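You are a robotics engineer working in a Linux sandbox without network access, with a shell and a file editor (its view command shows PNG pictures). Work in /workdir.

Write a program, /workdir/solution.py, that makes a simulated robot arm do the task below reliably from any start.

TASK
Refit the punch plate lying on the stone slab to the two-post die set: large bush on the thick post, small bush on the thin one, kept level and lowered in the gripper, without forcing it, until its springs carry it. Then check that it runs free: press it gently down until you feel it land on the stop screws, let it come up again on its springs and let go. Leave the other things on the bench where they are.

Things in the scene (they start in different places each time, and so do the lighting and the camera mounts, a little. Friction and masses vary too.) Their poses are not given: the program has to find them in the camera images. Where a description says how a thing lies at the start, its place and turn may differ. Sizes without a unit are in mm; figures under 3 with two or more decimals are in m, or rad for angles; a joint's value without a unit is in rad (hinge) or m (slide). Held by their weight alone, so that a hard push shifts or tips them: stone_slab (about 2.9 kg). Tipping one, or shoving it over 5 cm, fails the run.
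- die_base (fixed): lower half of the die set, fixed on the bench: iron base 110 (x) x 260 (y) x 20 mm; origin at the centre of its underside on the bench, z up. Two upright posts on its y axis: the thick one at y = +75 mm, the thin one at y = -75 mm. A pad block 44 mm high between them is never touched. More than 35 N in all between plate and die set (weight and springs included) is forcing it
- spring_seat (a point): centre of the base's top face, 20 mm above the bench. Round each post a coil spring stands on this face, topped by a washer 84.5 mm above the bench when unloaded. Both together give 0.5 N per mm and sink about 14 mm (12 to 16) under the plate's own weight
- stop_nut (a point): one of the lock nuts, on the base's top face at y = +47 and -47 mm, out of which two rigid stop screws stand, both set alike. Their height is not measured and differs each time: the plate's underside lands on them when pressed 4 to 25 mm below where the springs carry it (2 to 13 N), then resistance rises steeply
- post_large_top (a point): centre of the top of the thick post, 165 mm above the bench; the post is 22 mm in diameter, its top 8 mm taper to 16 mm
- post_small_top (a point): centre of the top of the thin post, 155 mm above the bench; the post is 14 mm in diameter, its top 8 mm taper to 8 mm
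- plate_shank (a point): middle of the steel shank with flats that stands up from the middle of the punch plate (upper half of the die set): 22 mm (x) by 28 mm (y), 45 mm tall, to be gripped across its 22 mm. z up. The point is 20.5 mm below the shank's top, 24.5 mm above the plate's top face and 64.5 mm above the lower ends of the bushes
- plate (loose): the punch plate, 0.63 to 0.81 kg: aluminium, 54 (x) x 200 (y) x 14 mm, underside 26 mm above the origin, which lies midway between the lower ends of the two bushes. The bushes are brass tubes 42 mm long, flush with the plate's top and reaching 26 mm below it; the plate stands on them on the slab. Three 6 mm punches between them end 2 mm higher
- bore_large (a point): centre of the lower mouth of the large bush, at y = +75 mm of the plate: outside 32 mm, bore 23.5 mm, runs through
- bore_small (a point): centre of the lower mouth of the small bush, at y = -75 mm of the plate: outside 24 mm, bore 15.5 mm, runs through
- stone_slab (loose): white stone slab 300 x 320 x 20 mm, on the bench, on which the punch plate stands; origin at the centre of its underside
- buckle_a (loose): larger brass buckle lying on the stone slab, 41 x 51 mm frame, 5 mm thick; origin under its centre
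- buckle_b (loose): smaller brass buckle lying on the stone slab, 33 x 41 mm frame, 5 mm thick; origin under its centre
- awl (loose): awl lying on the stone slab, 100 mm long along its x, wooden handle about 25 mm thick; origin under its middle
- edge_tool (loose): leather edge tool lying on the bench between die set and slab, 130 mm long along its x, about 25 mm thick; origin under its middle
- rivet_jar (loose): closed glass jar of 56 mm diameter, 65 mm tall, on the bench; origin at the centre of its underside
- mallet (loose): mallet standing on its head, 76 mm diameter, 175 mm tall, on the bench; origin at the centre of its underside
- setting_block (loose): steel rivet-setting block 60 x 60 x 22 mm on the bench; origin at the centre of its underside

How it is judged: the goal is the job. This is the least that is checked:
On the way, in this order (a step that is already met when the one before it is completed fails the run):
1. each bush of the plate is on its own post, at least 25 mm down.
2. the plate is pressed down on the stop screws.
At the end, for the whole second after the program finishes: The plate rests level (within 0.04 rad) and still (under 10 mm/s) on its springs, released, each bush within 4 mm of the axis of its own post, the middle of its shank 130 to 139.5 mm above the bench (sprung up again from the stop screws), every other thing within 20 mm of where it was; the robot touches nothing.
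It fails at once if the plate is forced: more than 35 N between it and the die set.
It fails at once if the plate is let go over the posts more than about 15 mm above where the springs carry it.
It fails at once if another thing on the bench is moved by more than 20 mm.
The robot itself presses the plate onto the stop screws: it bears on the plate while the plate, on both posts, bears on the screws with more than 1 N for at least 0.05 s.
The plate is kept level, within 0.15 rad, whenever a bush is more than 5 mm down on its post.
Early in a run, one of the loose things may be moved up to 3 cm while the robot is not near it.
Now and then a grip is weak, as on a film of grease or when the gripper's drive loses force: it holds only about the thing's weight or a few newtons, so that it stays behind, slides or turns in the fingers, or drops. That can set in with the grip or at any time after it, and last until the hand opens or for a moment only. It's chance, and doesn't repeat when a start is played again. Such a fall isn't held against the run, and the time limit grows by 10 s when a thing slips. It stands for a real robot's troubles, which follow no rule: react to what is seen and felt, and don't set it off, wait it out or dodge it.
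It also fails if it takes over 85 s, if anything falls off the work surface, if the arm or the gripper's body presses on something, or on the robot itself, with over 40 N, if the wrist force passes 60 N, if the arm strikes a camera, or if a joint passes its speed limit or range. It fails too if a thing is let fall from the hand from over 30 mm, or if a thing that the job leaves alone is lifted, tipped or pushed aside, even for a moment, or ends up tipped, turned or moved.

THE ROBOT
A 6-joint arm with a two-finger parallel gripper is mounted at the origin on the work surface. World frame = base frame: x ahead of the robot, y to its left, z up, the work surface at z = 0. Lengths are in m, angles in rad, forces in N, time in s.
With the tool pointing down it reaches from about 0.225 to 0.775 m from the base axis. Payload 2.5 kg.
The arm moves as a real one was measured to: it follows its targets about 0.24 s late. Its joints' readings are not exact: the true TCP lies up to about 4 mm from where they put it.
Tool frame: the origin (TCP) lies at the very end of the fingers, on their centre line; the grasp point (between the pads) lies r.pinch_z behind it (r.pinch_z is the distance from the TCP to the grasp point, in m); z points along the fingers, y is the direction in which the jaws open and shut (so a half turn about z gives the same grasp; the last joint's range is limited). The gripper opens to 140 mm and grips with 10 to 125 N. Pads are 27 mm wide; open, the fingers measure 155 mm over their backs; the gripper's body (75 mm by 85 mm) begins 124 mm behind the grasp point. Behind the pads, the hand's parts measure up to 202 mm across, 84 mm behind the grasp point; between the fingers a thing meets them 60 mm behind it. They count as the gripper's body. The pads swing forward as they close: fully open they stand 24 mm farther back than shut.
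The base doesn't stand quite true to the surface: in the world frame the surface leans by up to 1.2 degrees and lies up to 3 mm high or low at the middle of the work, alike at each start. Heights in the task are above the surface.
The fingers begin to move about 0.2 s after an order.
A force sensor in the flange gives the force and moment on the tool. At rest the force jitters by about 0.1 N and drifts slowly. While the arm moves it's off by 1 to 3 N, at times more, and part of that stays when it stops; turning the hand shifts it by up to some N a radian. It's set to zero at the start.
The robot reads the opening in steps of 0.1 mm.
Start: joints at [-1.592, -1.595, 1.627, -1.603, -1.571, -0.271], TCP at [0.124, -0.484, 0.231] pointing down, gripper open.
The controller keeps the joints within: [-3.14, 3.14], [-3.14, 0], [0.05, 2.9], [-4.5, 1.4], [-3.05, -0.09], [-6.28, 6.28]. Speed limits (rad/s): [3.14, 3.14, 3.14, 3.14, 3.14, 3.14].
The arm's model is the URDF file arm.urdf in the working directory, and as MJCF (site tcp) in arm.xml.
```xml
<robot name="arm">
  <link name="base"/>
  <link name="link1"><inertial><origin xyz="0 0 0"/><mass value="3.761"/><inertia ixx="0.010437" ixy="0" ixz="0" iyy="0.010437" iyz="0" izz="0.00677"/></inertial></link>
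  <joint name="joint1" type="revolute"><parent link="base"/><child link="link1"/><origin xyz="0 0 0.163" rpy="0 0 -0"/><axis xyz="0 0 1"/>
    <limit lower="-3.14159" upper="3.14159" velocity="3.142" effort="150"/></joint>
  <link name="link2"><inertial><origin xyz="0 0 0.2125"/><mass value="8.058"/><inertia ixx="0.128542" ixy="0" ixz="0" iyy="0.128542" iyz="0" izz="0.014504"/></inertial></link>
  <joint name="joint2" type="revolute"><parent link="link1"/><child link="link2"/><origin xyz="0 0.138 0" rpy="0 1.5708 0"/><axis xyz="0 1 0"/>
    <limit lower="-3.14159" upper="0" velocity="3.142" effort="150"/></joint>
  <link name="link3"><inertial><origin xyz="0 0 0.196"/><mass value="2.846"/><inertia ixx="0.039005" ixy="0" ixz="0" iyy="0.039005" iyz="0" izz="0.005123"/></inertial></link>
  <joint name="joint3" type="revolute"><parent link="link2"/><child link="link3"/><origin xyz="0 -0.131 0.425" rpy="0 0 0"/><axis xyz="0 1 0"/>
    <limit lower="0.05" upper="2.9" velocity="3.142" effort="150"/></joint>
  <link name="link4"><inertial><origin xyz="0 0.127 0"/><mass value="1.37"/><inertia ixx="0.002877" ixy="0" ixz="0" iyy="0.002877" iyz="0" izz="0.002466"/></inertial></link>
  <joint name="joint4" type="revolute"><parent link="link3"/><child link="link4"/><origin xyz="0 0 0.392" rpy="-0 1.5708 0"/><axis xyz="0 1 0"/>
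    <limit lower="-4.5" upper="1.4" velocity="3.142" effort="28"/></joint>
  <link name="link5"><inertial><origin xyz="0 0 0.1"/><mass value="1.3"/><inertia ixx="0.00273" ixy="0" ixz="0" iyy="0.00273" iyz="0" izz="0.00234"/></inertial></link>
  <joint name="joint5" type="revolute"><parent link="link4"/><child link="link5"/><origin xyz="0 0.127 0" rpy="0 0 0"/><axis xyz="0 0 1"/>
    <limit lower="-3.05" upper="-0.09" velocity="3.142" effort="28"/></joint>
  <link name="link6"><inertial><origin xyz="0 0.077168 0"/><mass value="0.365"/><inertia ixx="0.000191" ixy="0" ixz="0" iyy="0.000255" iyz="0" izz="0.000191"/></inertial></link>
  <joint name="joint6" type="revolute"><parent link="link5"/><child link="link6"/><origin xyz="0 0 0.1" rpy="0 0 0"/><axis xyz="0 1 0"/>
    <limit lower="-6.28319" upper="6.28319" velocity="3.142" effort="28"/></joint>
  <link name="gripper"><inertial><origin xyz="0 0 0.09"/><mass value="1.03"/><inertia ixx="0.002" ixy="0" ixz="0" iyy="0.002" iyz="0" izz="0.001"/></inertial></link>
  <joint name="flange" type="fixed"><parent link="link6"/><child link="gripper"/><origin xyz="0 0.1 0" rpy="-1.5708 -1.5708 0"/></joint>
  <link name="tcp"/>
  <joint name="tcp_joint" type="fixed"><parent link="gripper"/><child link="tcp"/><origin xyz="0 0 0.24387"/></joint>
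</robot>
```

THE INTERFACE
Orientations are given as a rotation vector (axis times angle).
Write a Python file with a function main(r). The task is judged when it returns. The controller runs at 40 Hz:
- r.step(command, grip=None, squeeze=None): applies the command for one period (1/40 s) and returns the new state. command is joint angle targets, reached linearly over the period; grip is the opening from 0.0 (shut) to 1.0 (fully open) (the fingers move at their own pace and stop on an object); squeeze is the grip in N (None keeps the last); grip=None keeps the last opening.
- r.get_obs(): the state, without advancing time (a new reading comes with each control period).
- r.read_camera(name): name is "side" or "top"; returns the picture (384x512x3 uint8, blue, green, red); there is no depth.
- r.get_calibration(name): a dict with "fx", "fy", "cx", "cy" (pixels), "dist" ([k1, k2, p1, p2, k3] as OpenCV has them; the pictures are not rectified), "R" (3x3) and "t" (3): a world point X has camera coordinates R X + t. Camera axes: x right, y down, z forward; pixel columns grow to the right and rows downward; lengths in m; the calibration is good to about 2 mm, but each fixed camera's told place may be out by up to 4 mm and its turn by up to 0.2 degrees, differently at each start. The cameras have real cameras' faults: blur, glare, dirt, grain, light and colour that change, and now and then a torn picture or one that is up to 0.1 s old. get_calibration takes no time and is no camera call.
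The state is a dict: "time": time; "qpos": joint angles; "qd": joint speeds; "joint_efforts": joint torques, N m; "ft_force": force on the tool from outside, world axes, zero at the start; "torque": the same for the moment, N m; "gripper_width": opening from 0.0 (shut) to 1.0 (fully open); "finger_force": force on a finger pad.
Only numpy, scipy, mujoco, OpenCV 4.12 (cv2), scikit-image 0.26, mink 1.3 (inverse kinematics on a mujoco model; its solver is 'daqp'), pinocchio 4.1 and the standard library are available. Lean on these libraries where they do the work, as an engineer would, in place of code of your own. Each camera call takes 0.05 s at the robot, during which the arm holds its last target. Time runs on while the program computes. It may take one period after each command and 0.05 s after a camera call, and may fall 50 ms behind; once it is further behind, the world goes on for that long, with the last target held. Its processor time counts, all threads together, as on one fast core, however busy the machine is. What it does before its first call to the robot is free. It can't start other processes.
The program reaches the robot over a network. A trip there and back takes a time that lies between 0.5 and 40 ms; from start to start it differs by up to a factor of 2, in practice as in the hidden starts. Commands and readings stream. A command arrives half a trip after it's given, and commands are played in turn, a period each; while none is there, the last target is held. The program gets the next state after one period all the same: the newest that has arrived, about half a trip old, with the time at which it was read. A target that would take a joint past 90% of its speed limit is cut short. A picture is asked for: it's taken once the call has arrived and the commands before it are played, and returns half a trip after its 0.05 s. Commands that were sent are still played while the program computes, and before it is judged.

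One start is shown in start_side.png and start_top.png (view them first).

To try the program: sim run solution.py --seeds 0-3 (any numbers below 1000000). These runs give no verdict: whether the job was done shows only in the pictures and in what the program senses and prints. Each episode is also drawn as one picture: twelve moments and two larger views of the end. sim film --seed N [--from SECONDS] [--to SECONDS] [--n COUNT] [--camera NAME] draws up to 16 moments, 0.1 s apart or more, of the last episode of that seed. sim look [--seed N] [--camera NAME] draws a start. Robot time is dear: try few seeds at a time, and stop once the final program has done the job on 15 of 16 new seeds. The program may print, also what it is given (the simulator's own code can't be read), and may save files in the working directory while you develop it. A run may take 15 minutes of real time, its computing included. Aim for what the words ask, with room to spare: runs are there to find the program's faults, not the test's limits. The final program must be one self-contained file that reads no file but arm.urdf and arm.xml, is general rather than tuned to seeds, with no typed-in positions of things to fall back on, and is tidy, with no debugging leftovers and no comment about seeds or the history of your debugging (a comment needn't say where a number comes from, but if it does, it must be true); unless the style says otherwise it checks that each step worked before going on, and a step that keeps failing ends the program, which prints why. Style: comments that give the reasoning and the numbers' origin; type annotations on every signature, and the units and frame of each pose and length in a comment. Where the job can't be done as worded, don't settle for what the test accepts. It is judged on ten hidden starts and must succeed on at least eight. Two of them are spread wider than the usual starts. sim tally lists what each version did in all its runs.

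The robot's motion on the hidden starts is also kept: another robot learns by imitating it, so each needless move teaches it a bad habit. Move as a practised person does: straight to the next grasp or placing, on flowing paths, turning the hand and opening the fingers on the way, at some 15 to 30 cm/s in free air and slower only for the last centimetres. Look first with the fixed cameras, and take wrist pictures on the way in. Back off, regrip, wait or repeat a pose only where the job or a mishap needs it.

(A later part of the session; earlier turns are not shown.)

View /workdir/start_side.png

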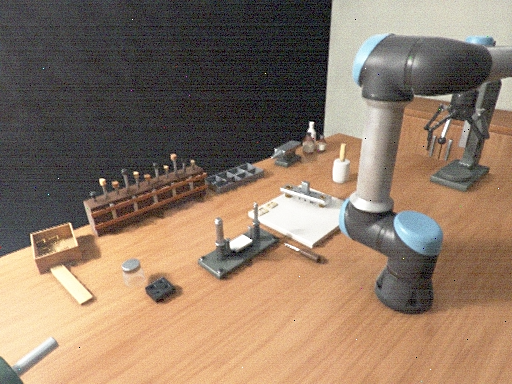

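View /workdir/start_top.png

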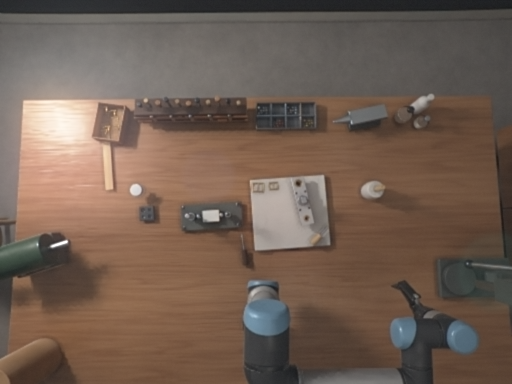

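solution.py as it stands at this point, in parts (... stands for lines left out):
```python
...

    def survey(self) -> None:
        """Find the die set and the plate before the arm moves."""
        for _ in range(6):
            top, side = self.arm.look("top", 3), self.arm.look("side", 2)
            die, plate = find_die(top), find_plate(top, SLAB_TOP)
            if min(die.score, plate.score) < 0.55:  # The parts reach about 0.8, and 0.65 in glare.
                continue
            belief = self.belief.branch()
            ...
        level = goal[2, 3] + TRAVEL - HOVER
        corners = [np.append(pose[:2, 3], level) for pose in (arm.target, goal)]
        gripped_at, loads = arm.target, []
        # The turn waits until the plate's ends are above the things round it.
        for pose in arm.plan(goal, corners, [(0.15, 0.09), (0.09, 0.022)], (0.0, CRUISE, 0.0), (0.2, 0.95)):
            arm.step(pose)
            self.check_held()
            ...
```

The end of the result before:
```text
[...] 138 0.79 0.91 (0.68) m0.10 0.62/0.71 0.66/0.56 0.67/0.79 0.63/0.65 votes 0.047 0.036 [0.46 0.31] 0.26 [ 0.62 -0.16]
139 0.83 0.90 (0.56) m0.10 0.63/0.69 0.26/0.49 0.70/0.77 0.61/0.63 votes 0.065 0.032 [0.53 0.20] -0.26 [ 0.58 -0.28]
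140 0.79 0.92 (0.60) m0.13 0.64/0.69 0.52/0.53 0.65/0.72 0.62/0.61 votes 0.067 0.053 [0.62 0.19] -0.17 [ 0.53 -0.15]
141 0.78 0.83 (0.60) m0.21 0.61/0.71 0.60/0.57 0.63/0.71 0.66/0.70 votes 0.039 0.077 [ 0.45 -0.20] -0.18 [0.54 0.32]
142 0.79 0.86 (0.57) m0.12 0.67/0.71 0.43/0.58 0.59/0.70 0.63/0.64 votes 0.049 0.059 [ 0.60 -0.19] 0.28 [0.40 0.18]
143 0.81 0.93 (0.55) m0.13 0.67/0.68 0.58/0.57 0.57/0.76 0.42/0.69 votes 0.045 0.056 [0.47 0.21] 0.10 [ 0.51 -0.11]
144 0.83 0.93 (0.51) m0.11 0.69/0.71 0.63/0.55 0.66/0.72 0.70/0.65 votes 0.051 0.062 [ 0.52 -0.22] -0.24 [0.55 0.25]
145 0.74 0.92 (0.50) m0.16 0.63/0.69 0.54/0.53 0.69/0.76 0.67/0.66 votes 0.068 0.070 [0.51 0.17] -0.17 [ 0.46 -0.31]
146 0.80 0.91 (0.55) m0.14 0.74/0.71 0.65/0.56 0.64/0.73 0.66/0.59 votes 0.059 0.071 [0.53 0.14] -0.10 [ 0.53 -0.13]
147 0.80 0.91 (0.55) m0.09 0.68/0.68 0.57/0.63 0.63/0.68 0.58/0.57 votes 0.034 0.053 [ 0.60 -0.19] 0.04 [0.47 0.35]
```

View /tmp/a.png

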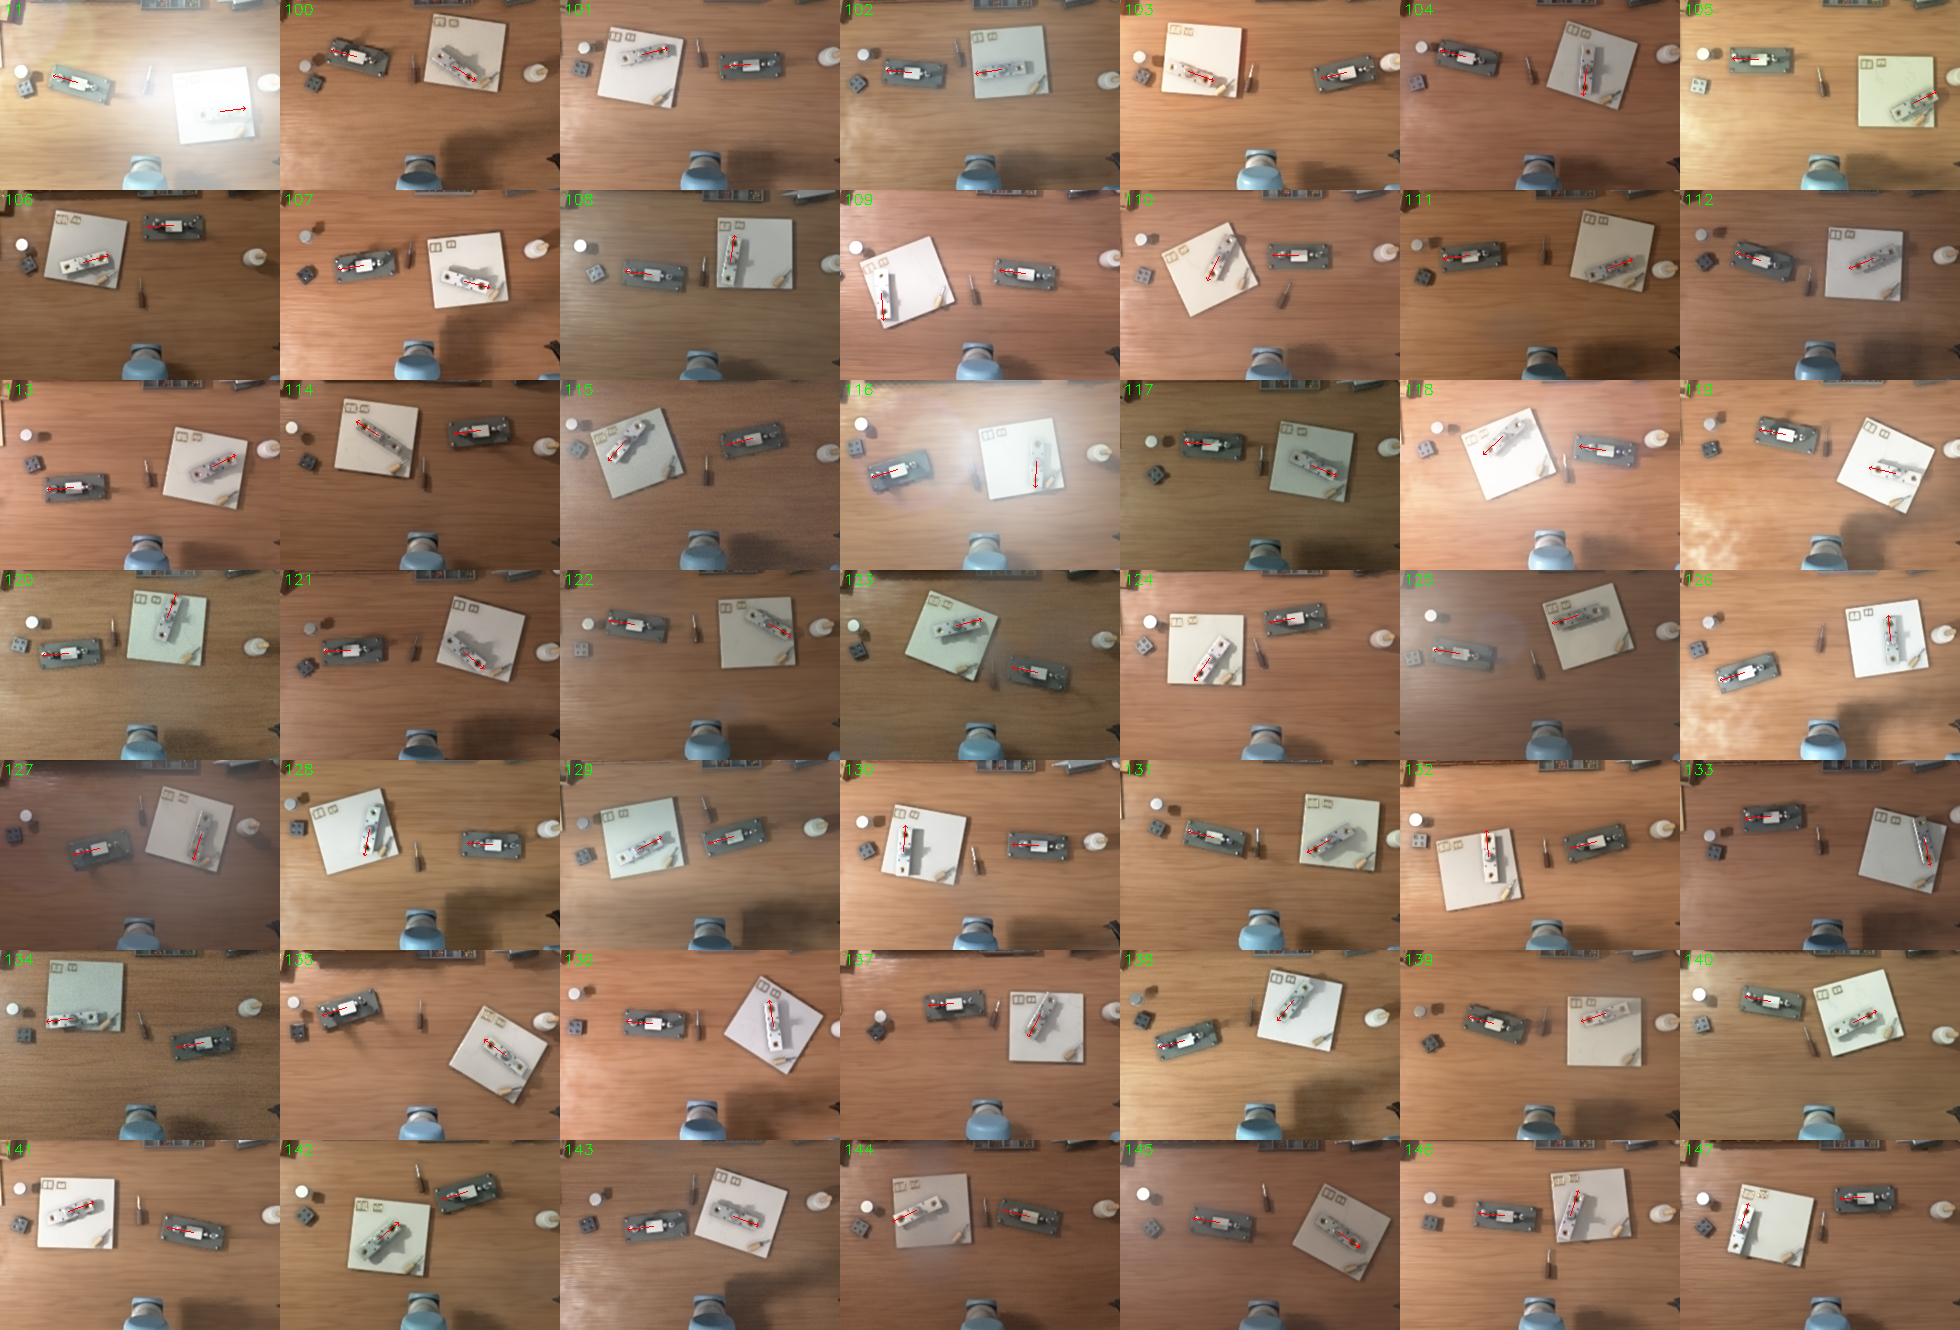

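```bash
cd /workdir; python - <<'E'
s=open('solution.py').read()
def rep(a,b,n=1):
    global s
    assert s.count(a)>=1,a
    s=s.replace(a,b)
rep('''        for _ in range(6):
            top, side''','''        for _ in range(15):  # Glare comes and goes, so a poor look is worth repeating.
            top, side''')
rep('''            if min(die.score, plate.score) < 0.55:  # The parts reach about 0.8, and 0.65 in glare.''','''            if die.score < 0.5 or plate.score < 0.6:  # They usually reach 0.8 and 0.9, in glare 0.65.''')
rep('''        # The turn waits until the plate's ends are above the things round it.
        for pose in arm.plan(goal, corners, [(0.15, 0.09), (0.09, 0.022)], (0.0, CRUISE, 0.0), (0.2, 0.95)):''','''        # The turn waits for 0.13 m of lift, when the plate's ends are above the things round it.
        length = level - gripped_at[2, 3] + np.linalg.norm(corners[1] - corners[0])
        turning = (min(0.13 / length, 0.5), 0.95)
        for pose in arm.plan(goal, corners, [(0.15, 0.09), (0.09, 0.022)], (0.0, CRUISE, 0.0), turning):''')
open('solution.py','w').write(s)
E
sed -n '/^# ----* motion/,$p' solution.py; awk 'length>120' solution.py; wc -l solution.py
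```

```bash
cd /workdir; sim run dev/rec.py --seeds 133,105,109,106,116,146 | grep -v 'drawn\|printed'
```

```text
# ------------------------------------------------------------------- motion

PERIOD = 1 / 40       # s
LAG = 0.24            # s by which the arm follows its targets
CRUISE = 0.28         # m/s in free air
ACCELERATION = 0.6    # m/s^2
TURN_RADIUS = 0.17    # m of path that count as much as one radian of turning
KEEP_OUT = 0.30       # m from the base's axis; the arm's reach begins at 0.225
FULL_OPENING = 0.140  # m
SQUEEZE = 100.0       # N; the steel shank can take it, and the plate then stays level in the pads
SENSOR = 0.344        # m from the TCP back to the point about which moments read (fitted to contacts)


def rounded(corners: list[Array], cuts: list[tuple[float, float]]) -> Array:
    """Points (n, 3) along a polyline whose inner corners are cut by parabolas.

    A cut says how far (m) before and after its corner the bend reaches at most.
    """
    share = np.linspace(0, 1, 40)[:, None]
    points = [corners[0][None]]
    for i, (corner, (before, after)) in enumerate(zip(corners[1:], cuts), 1):
        back, on = corners[i - 1] - corner, corners[i + 1] - corner
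        first = corner + unit(back) * min(before, np.linalg.norm(back) * (1.0 if i == 1 else 0.5))
        last = corner + unit(on) * min(after, np.linalg.norm(on) * (1.0 if i == len(cuts) else 0.5))
        points.append(points[-1][-1] + share * (first - points[-1][-1]))
        points.append((1 - share) ** 2 * first + 2 * share * (1 - share) * corner + share ** 2 * last)
    points.append(points[-1][-1] + share * (corners[-1] - points[-1][-1]))
    points = np.vstack(points)
    along = np.concatenate([[0], np.cumsum(np.linalg.norm(np.diff(points, axis=0), axis=1) + 1e-9)])
    return np.column_stack([np.interp(np.linspace(0, along[-1], 200), along, c) for c in points.T])


def flight(start: Array, goal: Array, points: Array, yaw: float, turning: tuple[float, float],
           speeds: tuple[float, float, float]) -> Iterator[Array]:
    """Hand poses (world frame), one per period, along the points from start to goal.

    The hand turns by yaw about the vertical, and by the small rest that then remains, between
    the two shares of the way in turning.  speeds: at the start, at most and at the end, m/s.
    """
    rest = to_twist(between(placed(yaw=yaw) @ start, goal))[3:]
    share = np.clip((np.linspace(0, 1, len(points)) - turning[0]) / (turning[1] - turning[0]), 0, 1)
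    share = share * share * (3 - 2 * share)
    steps = np.hypot(np.linalg.norm(np.diff(points, axis=0), axis=1),
                     np.diff(share) * TURN_RADIUS * (abs(yaw) + np.linalg.norm(rest)))
    along = np.concatenate([[0], np.cumsum(steps + 1e-9)])
    first, top, last = speeds
    speed = np.sqrt(np.minimum(first ** 2 + 2 * ACCELERATION * along,
                               last ** 2 + 2 * ACCELERATION * (along[-1] - along))).clip(1e-6, top)
    times = np.concatenate([[0], np.cumsum(2 * np.diff(along) / (speed[1:] + speed[:-1]))])
    for time in np.linspace(0, times[-1], int(times[-1] / PERIOD) + 2)[1:]:
        done = np.interp(time, times, share)
        pose = placed(yaw=done * yaw) @ start @ from_twist(np.concatenate([np.zeros(3), done * rest]))
        pose[:3, 3] = [np.interp(time, times, c) for c in points.T]
        yield pose


def heading(start: Array, goal: Array) -> float:
    """The turn about the vertical from one pose to another, -pi to pi."""
    turn = goal[:3, :3] @ start[:3, :3].T
    return float(np.arctan2(turn[1, 0] - turn[0, 1], turn[0, 0] + turn[1, 1]))


def raised(pose: Array, height: float) -> Array:
    """The pose moved up by a height (m) in the frame in which it is given."""
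    return placed(z=height) @ pose


class Arm:
    """The robot: targets out, readings in.  Its poses are in the world frame, as the joint readings give it."""

    def __init__(self, robot: Any, kinematics: Kinematics) -> None:
        self.robot, self.kinematics = robot, kinematics
        self.state = robot.get_obs()
        self.cameras = {name: Camera(name, robot.get_calibration(name)) for name in ("top", "side")}
        self.target_joints = np.array(self.joints)
        self.target = kinematics.hand(self.joints)
        self.wrenches: deque[Array] = deque(maxlen=40)  # force (N) and moment (N m), world axes
        self.opening = FULL_OPENING  # ordered gap between the pads, m

    @property
    def joints(self) -> Array:
        """The joint readings, rad."""
        return np.asarray(self.state["qpos"])

    @property
    def hand(self) -> Array:
        """The hand's pose by the joint readings."""
        return self.kinematics.hand(self.joints)

    @property
    def width(self) -> float:
        """The gap between the pads, m."""
        return self.state["gripper_width"] * FULL_OPENING

    def wrench(self, count: int) -> Array:
        """The mean of the last readings of force (N) and moment (N m)."""
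        return np.mean(list(self.wrenches)[-count:], axis=0)

    def step(self, target: Array | None = None) -> None:
        """Run one period towards a pose of the hand, or towards the last one."""
        if target is not None:
            self.target, self.target_joints = target, self.kinematics.joints(target, self.target_joints)
        self.state = self.robot.step(self.target_joints, grip=self.opening / FULL_OPENING, squeeze=SQUEEZE)
        self.wrenches.append(np.concatenate([self.state["ft_force"], self.state["torque"]]))

    def settle(self, speed: float) -> None:
        """Let the lagging arm catch up until no joint turns faster than speed (rad/s)."""
        for _ in range(40):
            self.step()
            if max(abs(self.state["qd"])) < speed and max(abs(self.target_joints - self.joints)) < 0.02:
                return

    def look(self, name: str, count: int) -> View:
        """The mean of some pictures, which evens out grain, flicker and a torn picture."""
        image = np.mean([self.robot.read_camera(name) for _ in range(count)], axis=0, dtype=np.float32)
        self.state = self.robot.get_obs()
        return View(self.cameras[name], image, self.joints)

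    def plan(self, goal: Array, corners: list[Array], cuts: list[tuple[float, float]],
             speeds: tuple[float, float, float], turning: tuple[float, float] = (0.0, 1.0)) -> Iterator[Array]:
        """A flight from the last target by way of the corners (points) to the goal pose."""
        start = self.target
        yaw = heading(start, goal)
        swing = np.arctan2(goal[1, 3], goal[0, 3]) - np.arctan2(start[1, 3], start[0, 3])
        if abs(self.target_joints[5] + swing - yaw) > 5.9:  # The last joint would come near its limit.
            yaw -= np.sign(yaw) * 2 * np.pi
        points = rounded([start[:3, 3], *corners, goal[:3, 3]], cuts)
        # A long straight way would pass close to the arm's own shoulder: bow it outwards.
        radius = np.linalg.norm(points[:, :2], axis=1)
        bow = min(KEEP_OUT, radius[0], radius[-1]) - radius.min()
        if bow > 0.005:
            share = np.linalg.norm(points[:, :2] - points[0, :2], axis=1)[:, None]
            share /= share.max()
            points[:, :2] += unit(points[:, :2]) * bow * 4 * share * (1 - share)
        return flight(start, goal, points, yaw, turning, speeds)

    def follow(self, poses: Iterator[Array]) -> None:
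        """Play a flight."""
        for pose in poses:
            self.step(pose)


# ---------------------------------------------------------------------- job

OPENING = 0.052   # m: 15 mm clear on either side of the shank
NO_SHANK = 0.015  # m; pads closer than this have nothing between them
TRAVEL = 0.215    # m, bench frame: height of what travels lowest, 40 mm over the mallet, the tallest thing
# The plate's height (die frame, m) for the last look: it clears the posts even if it has slid in the pads.
HOVER = THICK_TOP + 0.028
THREADED = THIN_TOP - TAPER - 0.003  # plate's height (die frame, m) with both bushes past the tapers

# Covariances of a part's twist (m, rad; its own frame).
STANDING = scatter([0.005, 0.005, 0.0003, 0.001, 0.001, 0.02])  # just found in the top view
FALLEN = scatter([0.005, 0.005, 0.003, 0.04, 0.06, 0.03])       # after a fall, perhaps on some small thing
ON_POSTS = scatter([0.0005, 0.0005, 0.006, 0.015, 0.015, 0.005])
SHOVED = scatter([0.013, 0.013, 0.0, 0.0, 0.0, 0.08])           # pushed by up to 3 cm
SLIPPED = scatter([0.0, 0.002, 0.012, 0.08, 0.0, 0.0], pivot=SHANK_MIDDLE)  # slid or tipped between the pads
MISJUDGED = scatter([0.006, 0.006, 0.006, 0.01, 0.0, 0.01])     # a bush has missed its post


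class Mishap(Exception):
    """The plate is not in the hand as it should be, but the job can be taken up again."""


def dead_band(values: Array, width: float) -> Array:
    """The vector, shortened by width."""
    return unit(values) * max(0.0, float(np.linalg.norm(values)) - width)


class Job:
    """The steps of the task."""

    def __init__(self, robot: Any, kinematics: Kinematics) -> None:
        self.kinematics = kinematics
        self.arm = Arm(robot, kinematics)
        self.belief = Belief(kinematics, robot.pinch_z)
        self.home = self.arm.target  # hand pose (world frame) that leaves the top view free
        self.stood = np.eye(4)       # where the plate last stood, bench frame
        self.weight = 7.1            # of the plate, N: the middle of its range until it is weighed
        self.tare = np.zeros(6)      # the wrench that the plate gives when it hangs free in the hand
        self.held_width = 0.0        # the pads' gap on the firmly held shank, m
        self.slipped = False         # the grip has given way since the plate was last seen

    def run(self) -> None:
        """Do the job, taking it up again after a mishap."""
        self.survey()
        for attempts_left in reversed(range(4)):
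            try:
                self.pick_up()
                if not self.on_posts():
                    self.carry()
                    self.fit_on_posts()
                self.lower()
                self.let_up(self.press())
                self.let_go()
                return
            except Mishap as mishap:
                if not attempts_left:
                    raise Failure(f"{mishap}, in the last of four attempts") from mishap
                self.say(f"{mishap}: looking for the plate")
                self.find_again()

    def say(self, text: str) -> None:
        """Print a line of progress."""
        print(f"{self.arm.state['time']:5.1f} s  {text}")

    # What is believed

    def pose(self, name: str) -> Array:
        """A part's pose in the world frame."""
        return self.belief.part(self.belief.state, name, self.arm.joints)

    def on_bench(self, name: str) -> Array:
        """A part's pose in the bench frame."""
        return between(self.belief.bench(self.belief.state), self.pose(name))

    def height(self) -> float:
        """The plate's height in the die frame, m."""
        return float(between(self.pose("die"), self.pose("plate"))[2, 3])

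    def on_posts(self) -> bool:
        """Whether the plate is on both posts."""
        on_die = between(self.pose("die"), self.pose("plate"))
        return bool(np.hypot(*on_die[:2, 3]) < 0.008 and REST - 0.01 < on_die[2, 3] < THIN_TOP)

    def target_for(self, hand: Array) -> Array:
        """The target that brings the hand to a true pose (world frame) despite the joint readings' errors."""
        joints = self.kinematics.joints(hand, self.arm.target_joints)
        return self.kinematics.hand(joints - self.belief.state[Belief.JOINTS])

    def target_over_posts(self, offset: Array) -> Array:
        """The target that holds the plate square to the die set, at an offset (die frame, m)."""
        in_hand = between(self.belief.hand(self.belief.state, self.arm.joints), self.pose("plate"))
        return self.target_for(self.pose("die") @ placed(*offset) @ np.linalg.inv(in_hand))

    def grip_target(self) -> Array:
        """The target for gripping the shank; of the two ways round, the one with less turning."""
        hands = [self.pose("plate") @ np.linalg.inv(grip) for grip in self.belief.grips]
        return self.target_for(min(hands, key=lambda hand: abs(heading(self.arm.target, hand))))

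    # Finding the parts

    def survey(self) -> None:
        """Find the die set and the plate before the arm moves."""
        for _ in range(15):  # Glare comes and goes, so a poor look is worth repeating.
            top, side = self.arm.look("top", 3), self.arm.look("side", 2)
            die, plate = find_die(top), find_plate(top, SLAB_TOP)
            if die.score < 0.5 or plate.score < 0.6:  # They usually reach 0.8 and 0.9, in glare 0.65.
                continue
            belief = self.belief.branch()
            belief.put("die", placed(*die.place[:2], 0.0, die.place[2]), STANDING)
            belief.put("plate", placed(*plate.place[:2], SLAB_TOP, plate.place[2]), STANDING)
            belief.vote["plate"] = 0.3 * plate.margin
            seen = {name for view in (top, side) for name in ("die", "plate") if belief.observe(name, view).good}
            if len(seen) == 2:
                self.belief = belief
                self.say("found the die set and the plate")
                return
        raise Failure("the die set and the plate cannot both be made out in the pictures")

    def find_again(self) -> None:
        """Open the hand and find the plate: where it stood, on the posts, or wherever it has fallen."""
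        arm = self.arm
        self.open()
        arm.settle(0.05)
        guesses = [(self.stood, STANDING, SHOVED)]
        if np.hypot(*between(self.pose("die"), arm.hand)[:2, 3]) < 0.03:
            guesses.append((raised(self.on_bench("die"), REST), ON_POSTS, None))
        side = arm.look("side", 2)
        if self.try_guesses(guesses, [side]):
            return
        # The arm hides from the top camera what lies under it, so it draws back until the plate shows.
        corner = np.append(arm.target[:2, 3], max(arm.target[2, 3], self.home[2, 3]))
        for share in (0.0, 0.5, 1.0):
            if share:
                aside = arm.target.copy()
                aside[:3, 3] = corner + share * (self.home[:3, 3] - corner)
                way_up = np.append(arm.target[:2, 3], corner[2])
                arm.follow(arm.plan(aside, [way_up], [(0.03, 0.05)], (0.0, CRUISE, 0.0)))
                arm.settle(0.05)
                side = arm.look("side", 2)
            top = arm.look("top", 2)
            # It may stand on the bench, on the slab, or caught on the thin post's top: the side view tells which.
            matches = {floor: find_plate(top, floor) for floor in (0.0, SLAB_TOP, THIN_TOP)}
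            found = {floor: placed(*match.place[:2], floor, match.place[2])
                     for floor, match in matches.items() if match.score > 0.65}
            if self.try_guesses([(anchor, FALLEN, None) for anchor in found.values()], [top, side]):
                return
            # Near where it stood it is on the slab, so there the top view will do alone.
< truncated lines 290-375 >
...] < SQUEEZE / 3:
            raise Mishap("the grip is weak")
        self.belief.take_hold(arm.joints)
        self.held_width, self.slipped = arm.width, False
        self.say("gripped the shank")

    def check_held(self) -> None:
        """Note a slip, and raise a Mishap if the shank has left the fingers.

        A firm grip keeps its force and, within 0.2 mm, its width; the width changes when the
        shank slides along the pads, as the fingers then give differently.
        """
        arm = self.arm
        if arm.width < NO_SHANK:
            raise Mishap("the plate has slipped out of the fingers")
        if arm.state["finger_force"] < SQUEEZE / 2 or abs(arm.width - self.held_width) > 0.0005:
            self.slipped = True

    def load(self, count: int) -> float:
        """How much of the plate's weight (N) the hand carries, over the last readings."""
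        return float(self.weight + self.tare[2] - self.arm.wrench(count)[2])

    def carry(self) -> None:
        """Lift the plate, weigh it on the way up, and swing it over the posts."""
        arm = self.arm
        goal = self.target_over_posts(HOVER * UP)
        level = goal[2, 3] + TRAVEL - HOVER
        corners = [np.append(pose[:2, 3], level) for pose in (arm.target, goal)]
        gripped_at, loads = arm.target, []
        # The turn waits for 0.13 m of lift, when the plate's ends are above the things round it.
        length = level - gripped_at[2, 3] + np.linalg.norm(corners[1] - corners[0])
        turning = (min(0.13 / length, 0.5), 0.95)
        for pose in arm.plan(goal, corners, [(0.15, 0.09), (0.09, 0.022)], (0.0, CRUISE, 0.0), turning):
            arm.step(pose)
            self.check_held()
            travelled = arm.hand[:3, 3] - gripped_at[:3, 3]
            if travelled[2] > 0.005:
                loads.append(self.load(1))
            stayed_behind = len(loads) >= 4 and travelled[2] < 0.040 and max(loads[-4:]) < 3.0
            # Further on, the posts are as near a safe place for a slipping plate as the slab is.
            if stayed_behind or (self.slipped and np.hypot(*travelled[:2]) < 0.04):
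                self.put_back(gripped_at)
                raise Mishap("the grip gave way in the lift")
        self.weight = float(np.clip(np.median(loads[:40]), 0.63 * 9.81, 0.81 * 9.81))

    def put_back(self, gripped_at: Array) -> None:
        """Stand the plate where it was gripped (hand pose, world frame), however far it has slid in the pads."""
        arm = self.arm
        if arm.target[2, 3] > gripped_at[2, 3] + 0.035:  # It cannot slide further and still be held.
            above = raised(gripped_at, 0.035)
            corner = np.append(above[:2, 3], (above[2, 3] + arm.target[2, 3]) / 2)
            for pose in arm.plan(above, [corner], [(0.05, 0.05)], (0.0, 0.15, 0.0), turning=(0.0, 0.7)):
                arm.step(pose)
                self.check_held()
        for pose in arm.plan(gripped_at, [], [], (0.0, 0.015, 0.0)):
            arm.step(pose)
            self.check_held()
            if arm.hand[2, 3] > pose[2, 3] and self.load(2) < 1.5:
                arm.step(arm.hand)
                return

    def sight_over_posts(self) -> None:
        """Look at the hovering plate and the posts in one side view, in which the camera's errors cancel."""
        arm = self.arm
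        for _ in range(5):
            arm.settle(0.015)
            self.check_held()
            view = arm.look("side", 2)
            self.belief.observe("die", view)
            if self.slipped:
                self.belief.loosen("plate", SLIPPED)
            sighting = self.belief.observe("plate", view, None if self.slipped else SLIPPED)
            if self.slipped or sighting.moved:
                self.say("the plate has shifted in the fingers: allowing for it")
            self.held_width, self.slipped = arm.width, False
            goal = self.target_over_posts(HOVER * UP)
            if np.linalg.norm(to_twist(between(arm.target, goal))[3:]) > 0.05:
                # It is tipped or the wrong way round: right it up here, then look again.
                arm.follow(arm.plan(goal, [], [], (0.0, CRUISE, 0.0)))
            elif sighting.good:
                return
        self.say("no clear view of the plate over the posts: going by feel")

    def fit_on_posts(self) -> None:
        """Line the plate up and lower it over both tapers; if a bush stands on its post, try again."""
        arm = self.arm
        # The view is least sure along its line of sight, so later tries go that way first.  A bush
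        # finds its post from 3.75 mm off, so steps of 4.5 mm leave no gap.
        sight = unit(-transform(np.linalg.inv(self.pose("die")), arm.cameras["side"].eye) * [1, 1, 0])
        for along, across in ((0, 0), (0, 0), (1, 0), (-1, 0), (0, 1), (0, -1)):
            self.sight_over_posts()
            for _ in range(2):
                arm.step()
            self.tare = arm.wrench(3)
            offset = 0.0045 * (along * sight + across * np.cross(UP, sight)) + (THICK_TOP + 0.005) * UP
            # The arm sags under the plate, so the target moves by what the hand has to move.
            if self.thread(self.target_over_posts(offset) @ between(arm.hand, arm.target)):
                self.say("both bushes are on their posts")
                return
            self.say("the bushes do not go on: lifting off to look again")
            self.lift_off(max(THICK_TOP - self.height(), 0.0) + 0.008)
        raise Failure("the bushes do not go on to the posts")

    def lift_off(self, rise: float) -> None:
        """Take back the target's lead over the hand at once, then go up by rise (m)."""
        arm = self.arm
        arm.step(raised(arm.target, max(0.0, arm.hand[2, 3] + 0.001 - arm.target[2, 3])))
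        arm.follow(arm.plan(raised(arm.target, rise), [], [], (0.03, 0.05, 0.0)))

    # Going by feel

    def contact(self, count: int) -> tuple[Array, Array]:
        """The die set's force (N) on the plate and its moment (N m) about the bushes' middle; die axes."""
        wrench = self.arm.wrench(count) - self.tare
        lever = transform(self.pose("plate"), PLATE_TOP / 2 * UP) - transform(self.arm.hand, -SENSOR * UP)
        axes = self.pose("die")[:3, :3]
        return wrench[:3] @ axes, (wrench[3:] - np.cross(lever, wrench[:3])) @ axes

    def glide(self, speed: float) -> None:
        """One period along the posts at speed (m/s, up is positive), giving way to what pushes the plate aside.

        The gains are low enough to stay calm with the arm's lag, and the dead bands lie above
        the sensor's errors in slow motion.
        """
        force, moment = self.contact(2)
        height, pivot = self.height(), self.pose("die")
        rate = np.zeros(6)
        rate[:2] = 0.0006 * dead_band(force[:2], 1.0)
        rate[2] = speed
        if height < THIN_TOP:  # With one post only, a moment about z just means a push at that post.
            rate[5] = 0.05 * dead_band(moment[2:], 0.06)[0]
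        if height < THREADED:
            # The force's error, times the hand's length, looks like a tilting moment: a true one
            # must show in the sensor's own moment as well.
            sensed = (self.arm.wrench(2) - self.tare)[3:] @ pivot[:3, :3]
            rate[3:5] = 0.05 * dead_band(np.median([moment, sensed, np.zeros(3)], axis=0)[:2], 0.15)
        pivot[:3, 3] = transform(self.pose("plate"), PLATE_TOP / 2 * UP)
        self.arm.step(pivot @ from_twist(rate * PERIOD) @ between(pivot, self.arm.target))
        self.check_held()

    def thread(self, start: Array) -> bool:
        """Lower both bushes over the tapers by way of a target (world frame); False if they get no further."""
        arm = self.arm
        corner = np.append(start[:2, 3], (start[2, 3] + arm.target[2, 3]) / 2)
        approach = arm.plan(start, [corner], [(0.02, 0.01)], (0.0, 0.05, 0.014), turning=(0.0, 0.6))
        heights: list[float] = []
        swings = [-0.06, 0.03]  # rad; the small bush finds its post from 0.025 rad off
        last_free = arm.joints
        # It gives up when the plate has been wedged for 2 s.
        while len(heights) < 80 or heights[-80] - heights[-1] > 0.001:
            if self.height() < THREADED:
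                return True
            force, _ = self.contact(1)
            aside = np.linalg.norm(force[:2])
            if force[2] < 2.0:
                last_free = arm.joints
            on_a_top = force[2] > max(5.0, 2.2 * aside)  # A taper would push aside as well.
            if on_a_top and self.height() > (THICK_TOP + THIN_TOP) / 2:
                # The touch tells the bush's height, which the side view lacks to place it exactly.
                self.belief.loosen("plate", MISJUDGED)
                self.belief.touch(last_free)
                return False
            if on_a_top:
                # The large bush is on, so the small one can only be off to the left or to the right.
                if not swings:
                    break
                self.say("the small bush stands on its post: swinging the plate about the thick one")
                self.lift_off(0.002)
                post = self.pose("die") @ placed(y=POST_Y)
                swung = post @ placed(yaw=swings.pop()) @ between(post, arm.target)
                arm.follow(arm.plan(swung, [], [], (0.0, 0.02, 0.0)))
                arm.settle(0.015)
                heights.clear()
                continue
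            if force[2] < 4.0 and (pose := next(approach, None)) is not None:
                arm.step(pose)
                self.check_held()
                continue
            approach = iter(())
            self.glide(-0.014 * np.clip((6.0 - force[2] - 0.4 * aside) / 5.0, -0.4, 1.0))
            heights.append(self.height())
        self.belief.loosen("plate", MISJUDGED)
        return False

    def lower(self) -> None:
        """Slide the plate down the posts until the springs carry its weight."""
        for _ in range(3):
            speed = 0.014
            while (force := self.contact(4)[0][2]) < self.weight:
                if self.height() < REST - 0.030:
                    raise Failure("the springs do not take the plate's weight")
                ahead = max(0.0, self.height() - LAG * speed - REST)
                fastest = 0.02 if self.slipped else 0.05  # A plate that has slid meets the springs early.
                speed = min(speed + 0.15 * PERIOD, fastest, 0.007 + 2.0 * ahead, 0.007 + 0.06 * max(0.0, 1 - force / 5))
                self.glide(-speed)
            if self.height() > REST + 0.008:
                # Too soon for the springs: either the plate has slid down in the pads, or it binds.
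                self.glide(LAG * speed / PERIOD)
                self.arm.settle(0.015)
                self.belief.loosen("plate", scatter([0.0, 0.0, 0.013, 0.0, 0.0, 0.0]))
                self.belief.observe("plate", self.arm.look("side", 2))
            if self.height() < REST + 0.008:
                self.say("the springs carry the plate")
                return
            self.say("the plate binds on the posts: easing it")
            for _ in range(20):
                self.glide(0.006)
        raise Failure("the plate keeps binding on the posts")

    def press(self) -> float:
        """Press the plate on to the stop screws; returns the springs' force there, N.

        The springs give 0.5 N per mm, the screws (through the arm) 10 to 20, so the landing is a
        sudden surplus over the springs' line.  The arm's lag adds 1 to 2 N to it for each mm/s,
        so the press slows down as the springs use up more of the 35 N allowed.
        """
        start = self.height()

        def surplus() -> float:
            return self.contact(1)[0][2] - SPRING_RATE * (start - self.height())

        history, last_felt, advance = [surplus()], 0.0, 0.0
        # With the plate on the lowest screws and the finger tips down on it, the TCP is 0.083 m high.
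        while between(self.pose("die"), self.arm.hand)[2, 3] > 0.075:
            force = self.contact(2)[0][2]
            if force > 27.0:
                break
            speed = np.interp(force, [8.0, 14.0, 20.0], [0.006, 0.004, 0.0026])
            self.glide(-speed)
            advance += speed * PERIOD
            usual = np.median(history[-40:])
            history.append(surplus())
            if history[-1] < usual + last_felt + 1.5:
                continue
            # The target runs ahead of the hand: take half that lead back at once, and feel again at rest.
            self.glide(min(LAG * speed, advance) / 2 / PERIOD)
            felt = []
            for _ in range(8):
                self.glide(0.0)
                felt.append(surplus() - usual)
            last_felt, advance = max(0.0, float(np.median(felt))), 0.0
            if last_felt > 2.5:
                self.say(f"landed on the stop screws, {(start - self.height()) * 1000:.0f} mm further down")
                return float(usual + SPRING_RATE * (start - self.height()))
        self.let_up(0.0)
        raise Failure("no landing on the stop screws was felt")

    def let_up(self, pressed: float) -> None:
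        """Rise with the plate, pressed with that force (N), until the springs alone carry it."""
        arm, speed, start = self.arm, 0.0, self.height()
        for _ in range(200):
            to_go = (self.contact(4)[0][2] - self.weight) / SPRING_RATE - (arm.target[2, 3] - arm.hand[2, 3])
            if to_go < 0.0003 and speed > 0:
                break
            speed = min(speed + 0.15 * PERIOD, 0.03, 0.004 + 3.0 * max(0.0, to_go))
            self.glide(speed)
        for _ in range(4):
            self.glide(0.0)
        # A plate that stuck would have stopped pushing at once, long before the springs were let out.
        if self.height() - start < (pressed - self.weight) / SPRING_RATE - 0.008:
            raise Mishap("the plate has not come up with the hand")

    def let_go(self) -> None:
        """Release the plate, draw the hand up and check in the side view that the plate has sprung up."""
        arm = self.arm
        self.open()
        self.belief.put("plate", raised(self.on_bench("die"), REST), ON_POSTS)
        arm.follow(arm.plan(raised(arm.target, 0.07), [], [], (0.0, 0.2, 0.0)))
        if not self.belief.observe("plate", arm.look("side", 2)).good:
            self.say("done: the plate came up freely by feel, but the camera cannot confirm it")
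        elif abs(self.height() - REST) < 0.005:
            self.say(f"done: the plate runs free, its shank {(self.height() + SHANK_MIDDLE) * 1000:.1f} mm high")
        else:
            raise Mishap("the plate does not rest where its springs should carry it")


def main(r: Any) -> None:
    """Do the task with the robot r, or print why it could not be done."""
    job = Job(r, Kinematics())
    try:
        job.run()
    except Failure as failure:
        job.say(f"stopped: {failure}")
1330 solution.py
```

```text
seed 133: ran (20.94 s, 0.12 s of it while the program computed)
  peaks (forces smoothed over 0.04 s; joint_speed as a share of its limit): {'wrist_N': 14.42, 'joint_speed': 0.41}
      0.3 s  found the die set and the plate
      4.0 s  gripped the shank
     11.2 s  both bushes are on their posts
     13.3 s  the springs carry the plate
     17.4 s  landed on the stop screws, 18 mm further down
     19.6 s  done: the plate runs free, its shank 135.7 mm high
    dt 0.69/0.67 pt 0.50/0.56 ds 0.63/0.68 ps 0.54/0.59 ps 0.55/0.61 ds 0.62/0.69 ps 0.58/0.55 ps 0.46/0.47
    key 483314 err [-1.6  0.8] maxF 21.2 maxM 0.59 W 6.9 minff 97 votes {'die': 0.115, 'plate': 0.068}
seed 105: ran (20.99 s, 0.1 s of it while the program computed)
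  peaks (forces smoothed over 0.04 s; joint_speed as a share of its limit): {'wrist_N': 14.14, 'joint_speed': 0.24}
      0.3 s  found the die set and the plate
      3.3 s  gripped the shank
     10.5 s  both bushes are on their posts
     12.7 s  the springs carry the plate
     17.5 s  landed on the stop screws, 20 mm further down
     19.7 s  done: the plate runs free, its shank 133.6 mm high
    dt 0.70/0.68 pt 0.63/0.56 ds 0.66/0.75 ps 0.00/0.00 ps 0.00/0.00 pt 0.64/0.57 ds 0.67/0.76 ps 0.58/0.59 ps 0.57/0.53
    key 342126 err [-0.2  0.2] maxF 21.8 maxM 0.39 W 7.6 minff 97 votes {'die': 0.122, 'plate': 0.096}
seed 109: ran (22.8 s, 0.11 s of it while the program computed)
  peaks (forces smoothed over 0.04 s; joint_speed as a share of its limit): {'wrist_N': 16.94, 'joint_speed': 0.29}
      0.3 s  found the die set and the plate
      5.6 s  gripped the shank
     12.5 s  both bushes are on their posts
     14.5 s  the springs carry the plate
     19.2 s  landed on the stop screws, 21 mm further down
     21.5 s  done: the plate runs free, its shank 135.6 mm high
    dt 0.70/0.71 pt 0.62/0.56 ds 0.65/0.73 ps 0.60/0.65 ps 0.67/0.64 ds 0.66/0.74 ps 0.55/0.56 ps 0.44/0.50
    key 119576 err [0.1 1.3] maxF 23.5 maxM 0.65 W 6.6 minff 97 votes {'die': 0.077, 'plate': 0.16}
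seed 106: ran (24.45 s, 0.11 s of it while the program computed)
  peaks (forces smoothed over 0.04 s; joint_speed as a share of its limit): {'wrist_N': 9.75, 'joint_speed': 0.51}
      0.3 s  found the die set and the plate
      5.2 s  gripped the shank
      8.9 s  the grip gave way in the lift: looking for the plate
      9.9 s  gripped the shank
     16.6 s  both bushes are on their posts
     18.9 s  the springs carry the plate
     21.2 s  landed on the stop screws, 11 mm further down
     23.1 s  done: the plate runs free, its shank 133.7 mm high
    dt 0.68/0.66 pt 0.67/0.60 ds 0.59/0.68 ps 0.71/0.68 ps 0.71/0.69 ps 0.67/0.66 ds 0.57/0.67 ps 0.64/0.64 ps 0.50/0.47
    key 410388 err [0.5 0.2] maxF 17.1 maxM 0.48 W 7.6 minff 94 votes {'die': 0.097, 'plate': 0.055}
seed 116: ran (19.24 s, 0.11 s of it while the program computed)
  peaks (forces smoothed over 0.04 s; joint_speed as a share of its limit): {'wrist_N': 14.95, 'joint_speed': 0.21}
      0.3 s  found the die set and the plate
      4.0 s  gripped the shank
     10.7 s  both bushes are on their posts
     12.8 s  the springs carry the plate
     15.8 s  landed on the stop screws, 15 mm further down
     17.9 s  done: the plate runs free, its shank 135.7 mm high
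    dt 0.60/0.67 pt 0.34/0.35 ds 0.60/0.78 ps 0.54/0.62 ps 0.50/0.62 ds 0.62/0.75 ps 0.70/0.70 ps 0.60/0.60
    key 342440 err [ 0.6 -0.3] maxF 21.3 maxM 0.38 W 6.4 minff 97 votes {'die': 0.124, 'plate': 0.08}
seed 146: ran (21.58 s, 0.08 s of it while the program computed)
  peaks (forces smoothed over 0.04 s; joint_speed as a share of its limit): {'wrist_N': 17.64, 'joint_speed': 0.34}
      0.3 s  found the die set and the plate
      4.2 s  gripped the shank
     10.0 s  both bushes are on their posts
     12.2 s  the springs carry the plate
     17.9 s  landed on the stop screws, 23 mm further down
     20.3 s  done: the plate runs free, its shank 134.8 mm high
    dt 0.73/0.71 pt 0.67/0.56 ds 0.64/0.73 ps 0.66/0.58 ps 0.63/0.58 ds 0.66/0.74 ps 0.55/0.54 ps 0.56/0.49
    key 103832 err [-0.   0.1] maxF 24.8 maxM 0.35 W 7.1 minff 97 votes {'die': 0.115, 'plate': 0.129}
6 run
```

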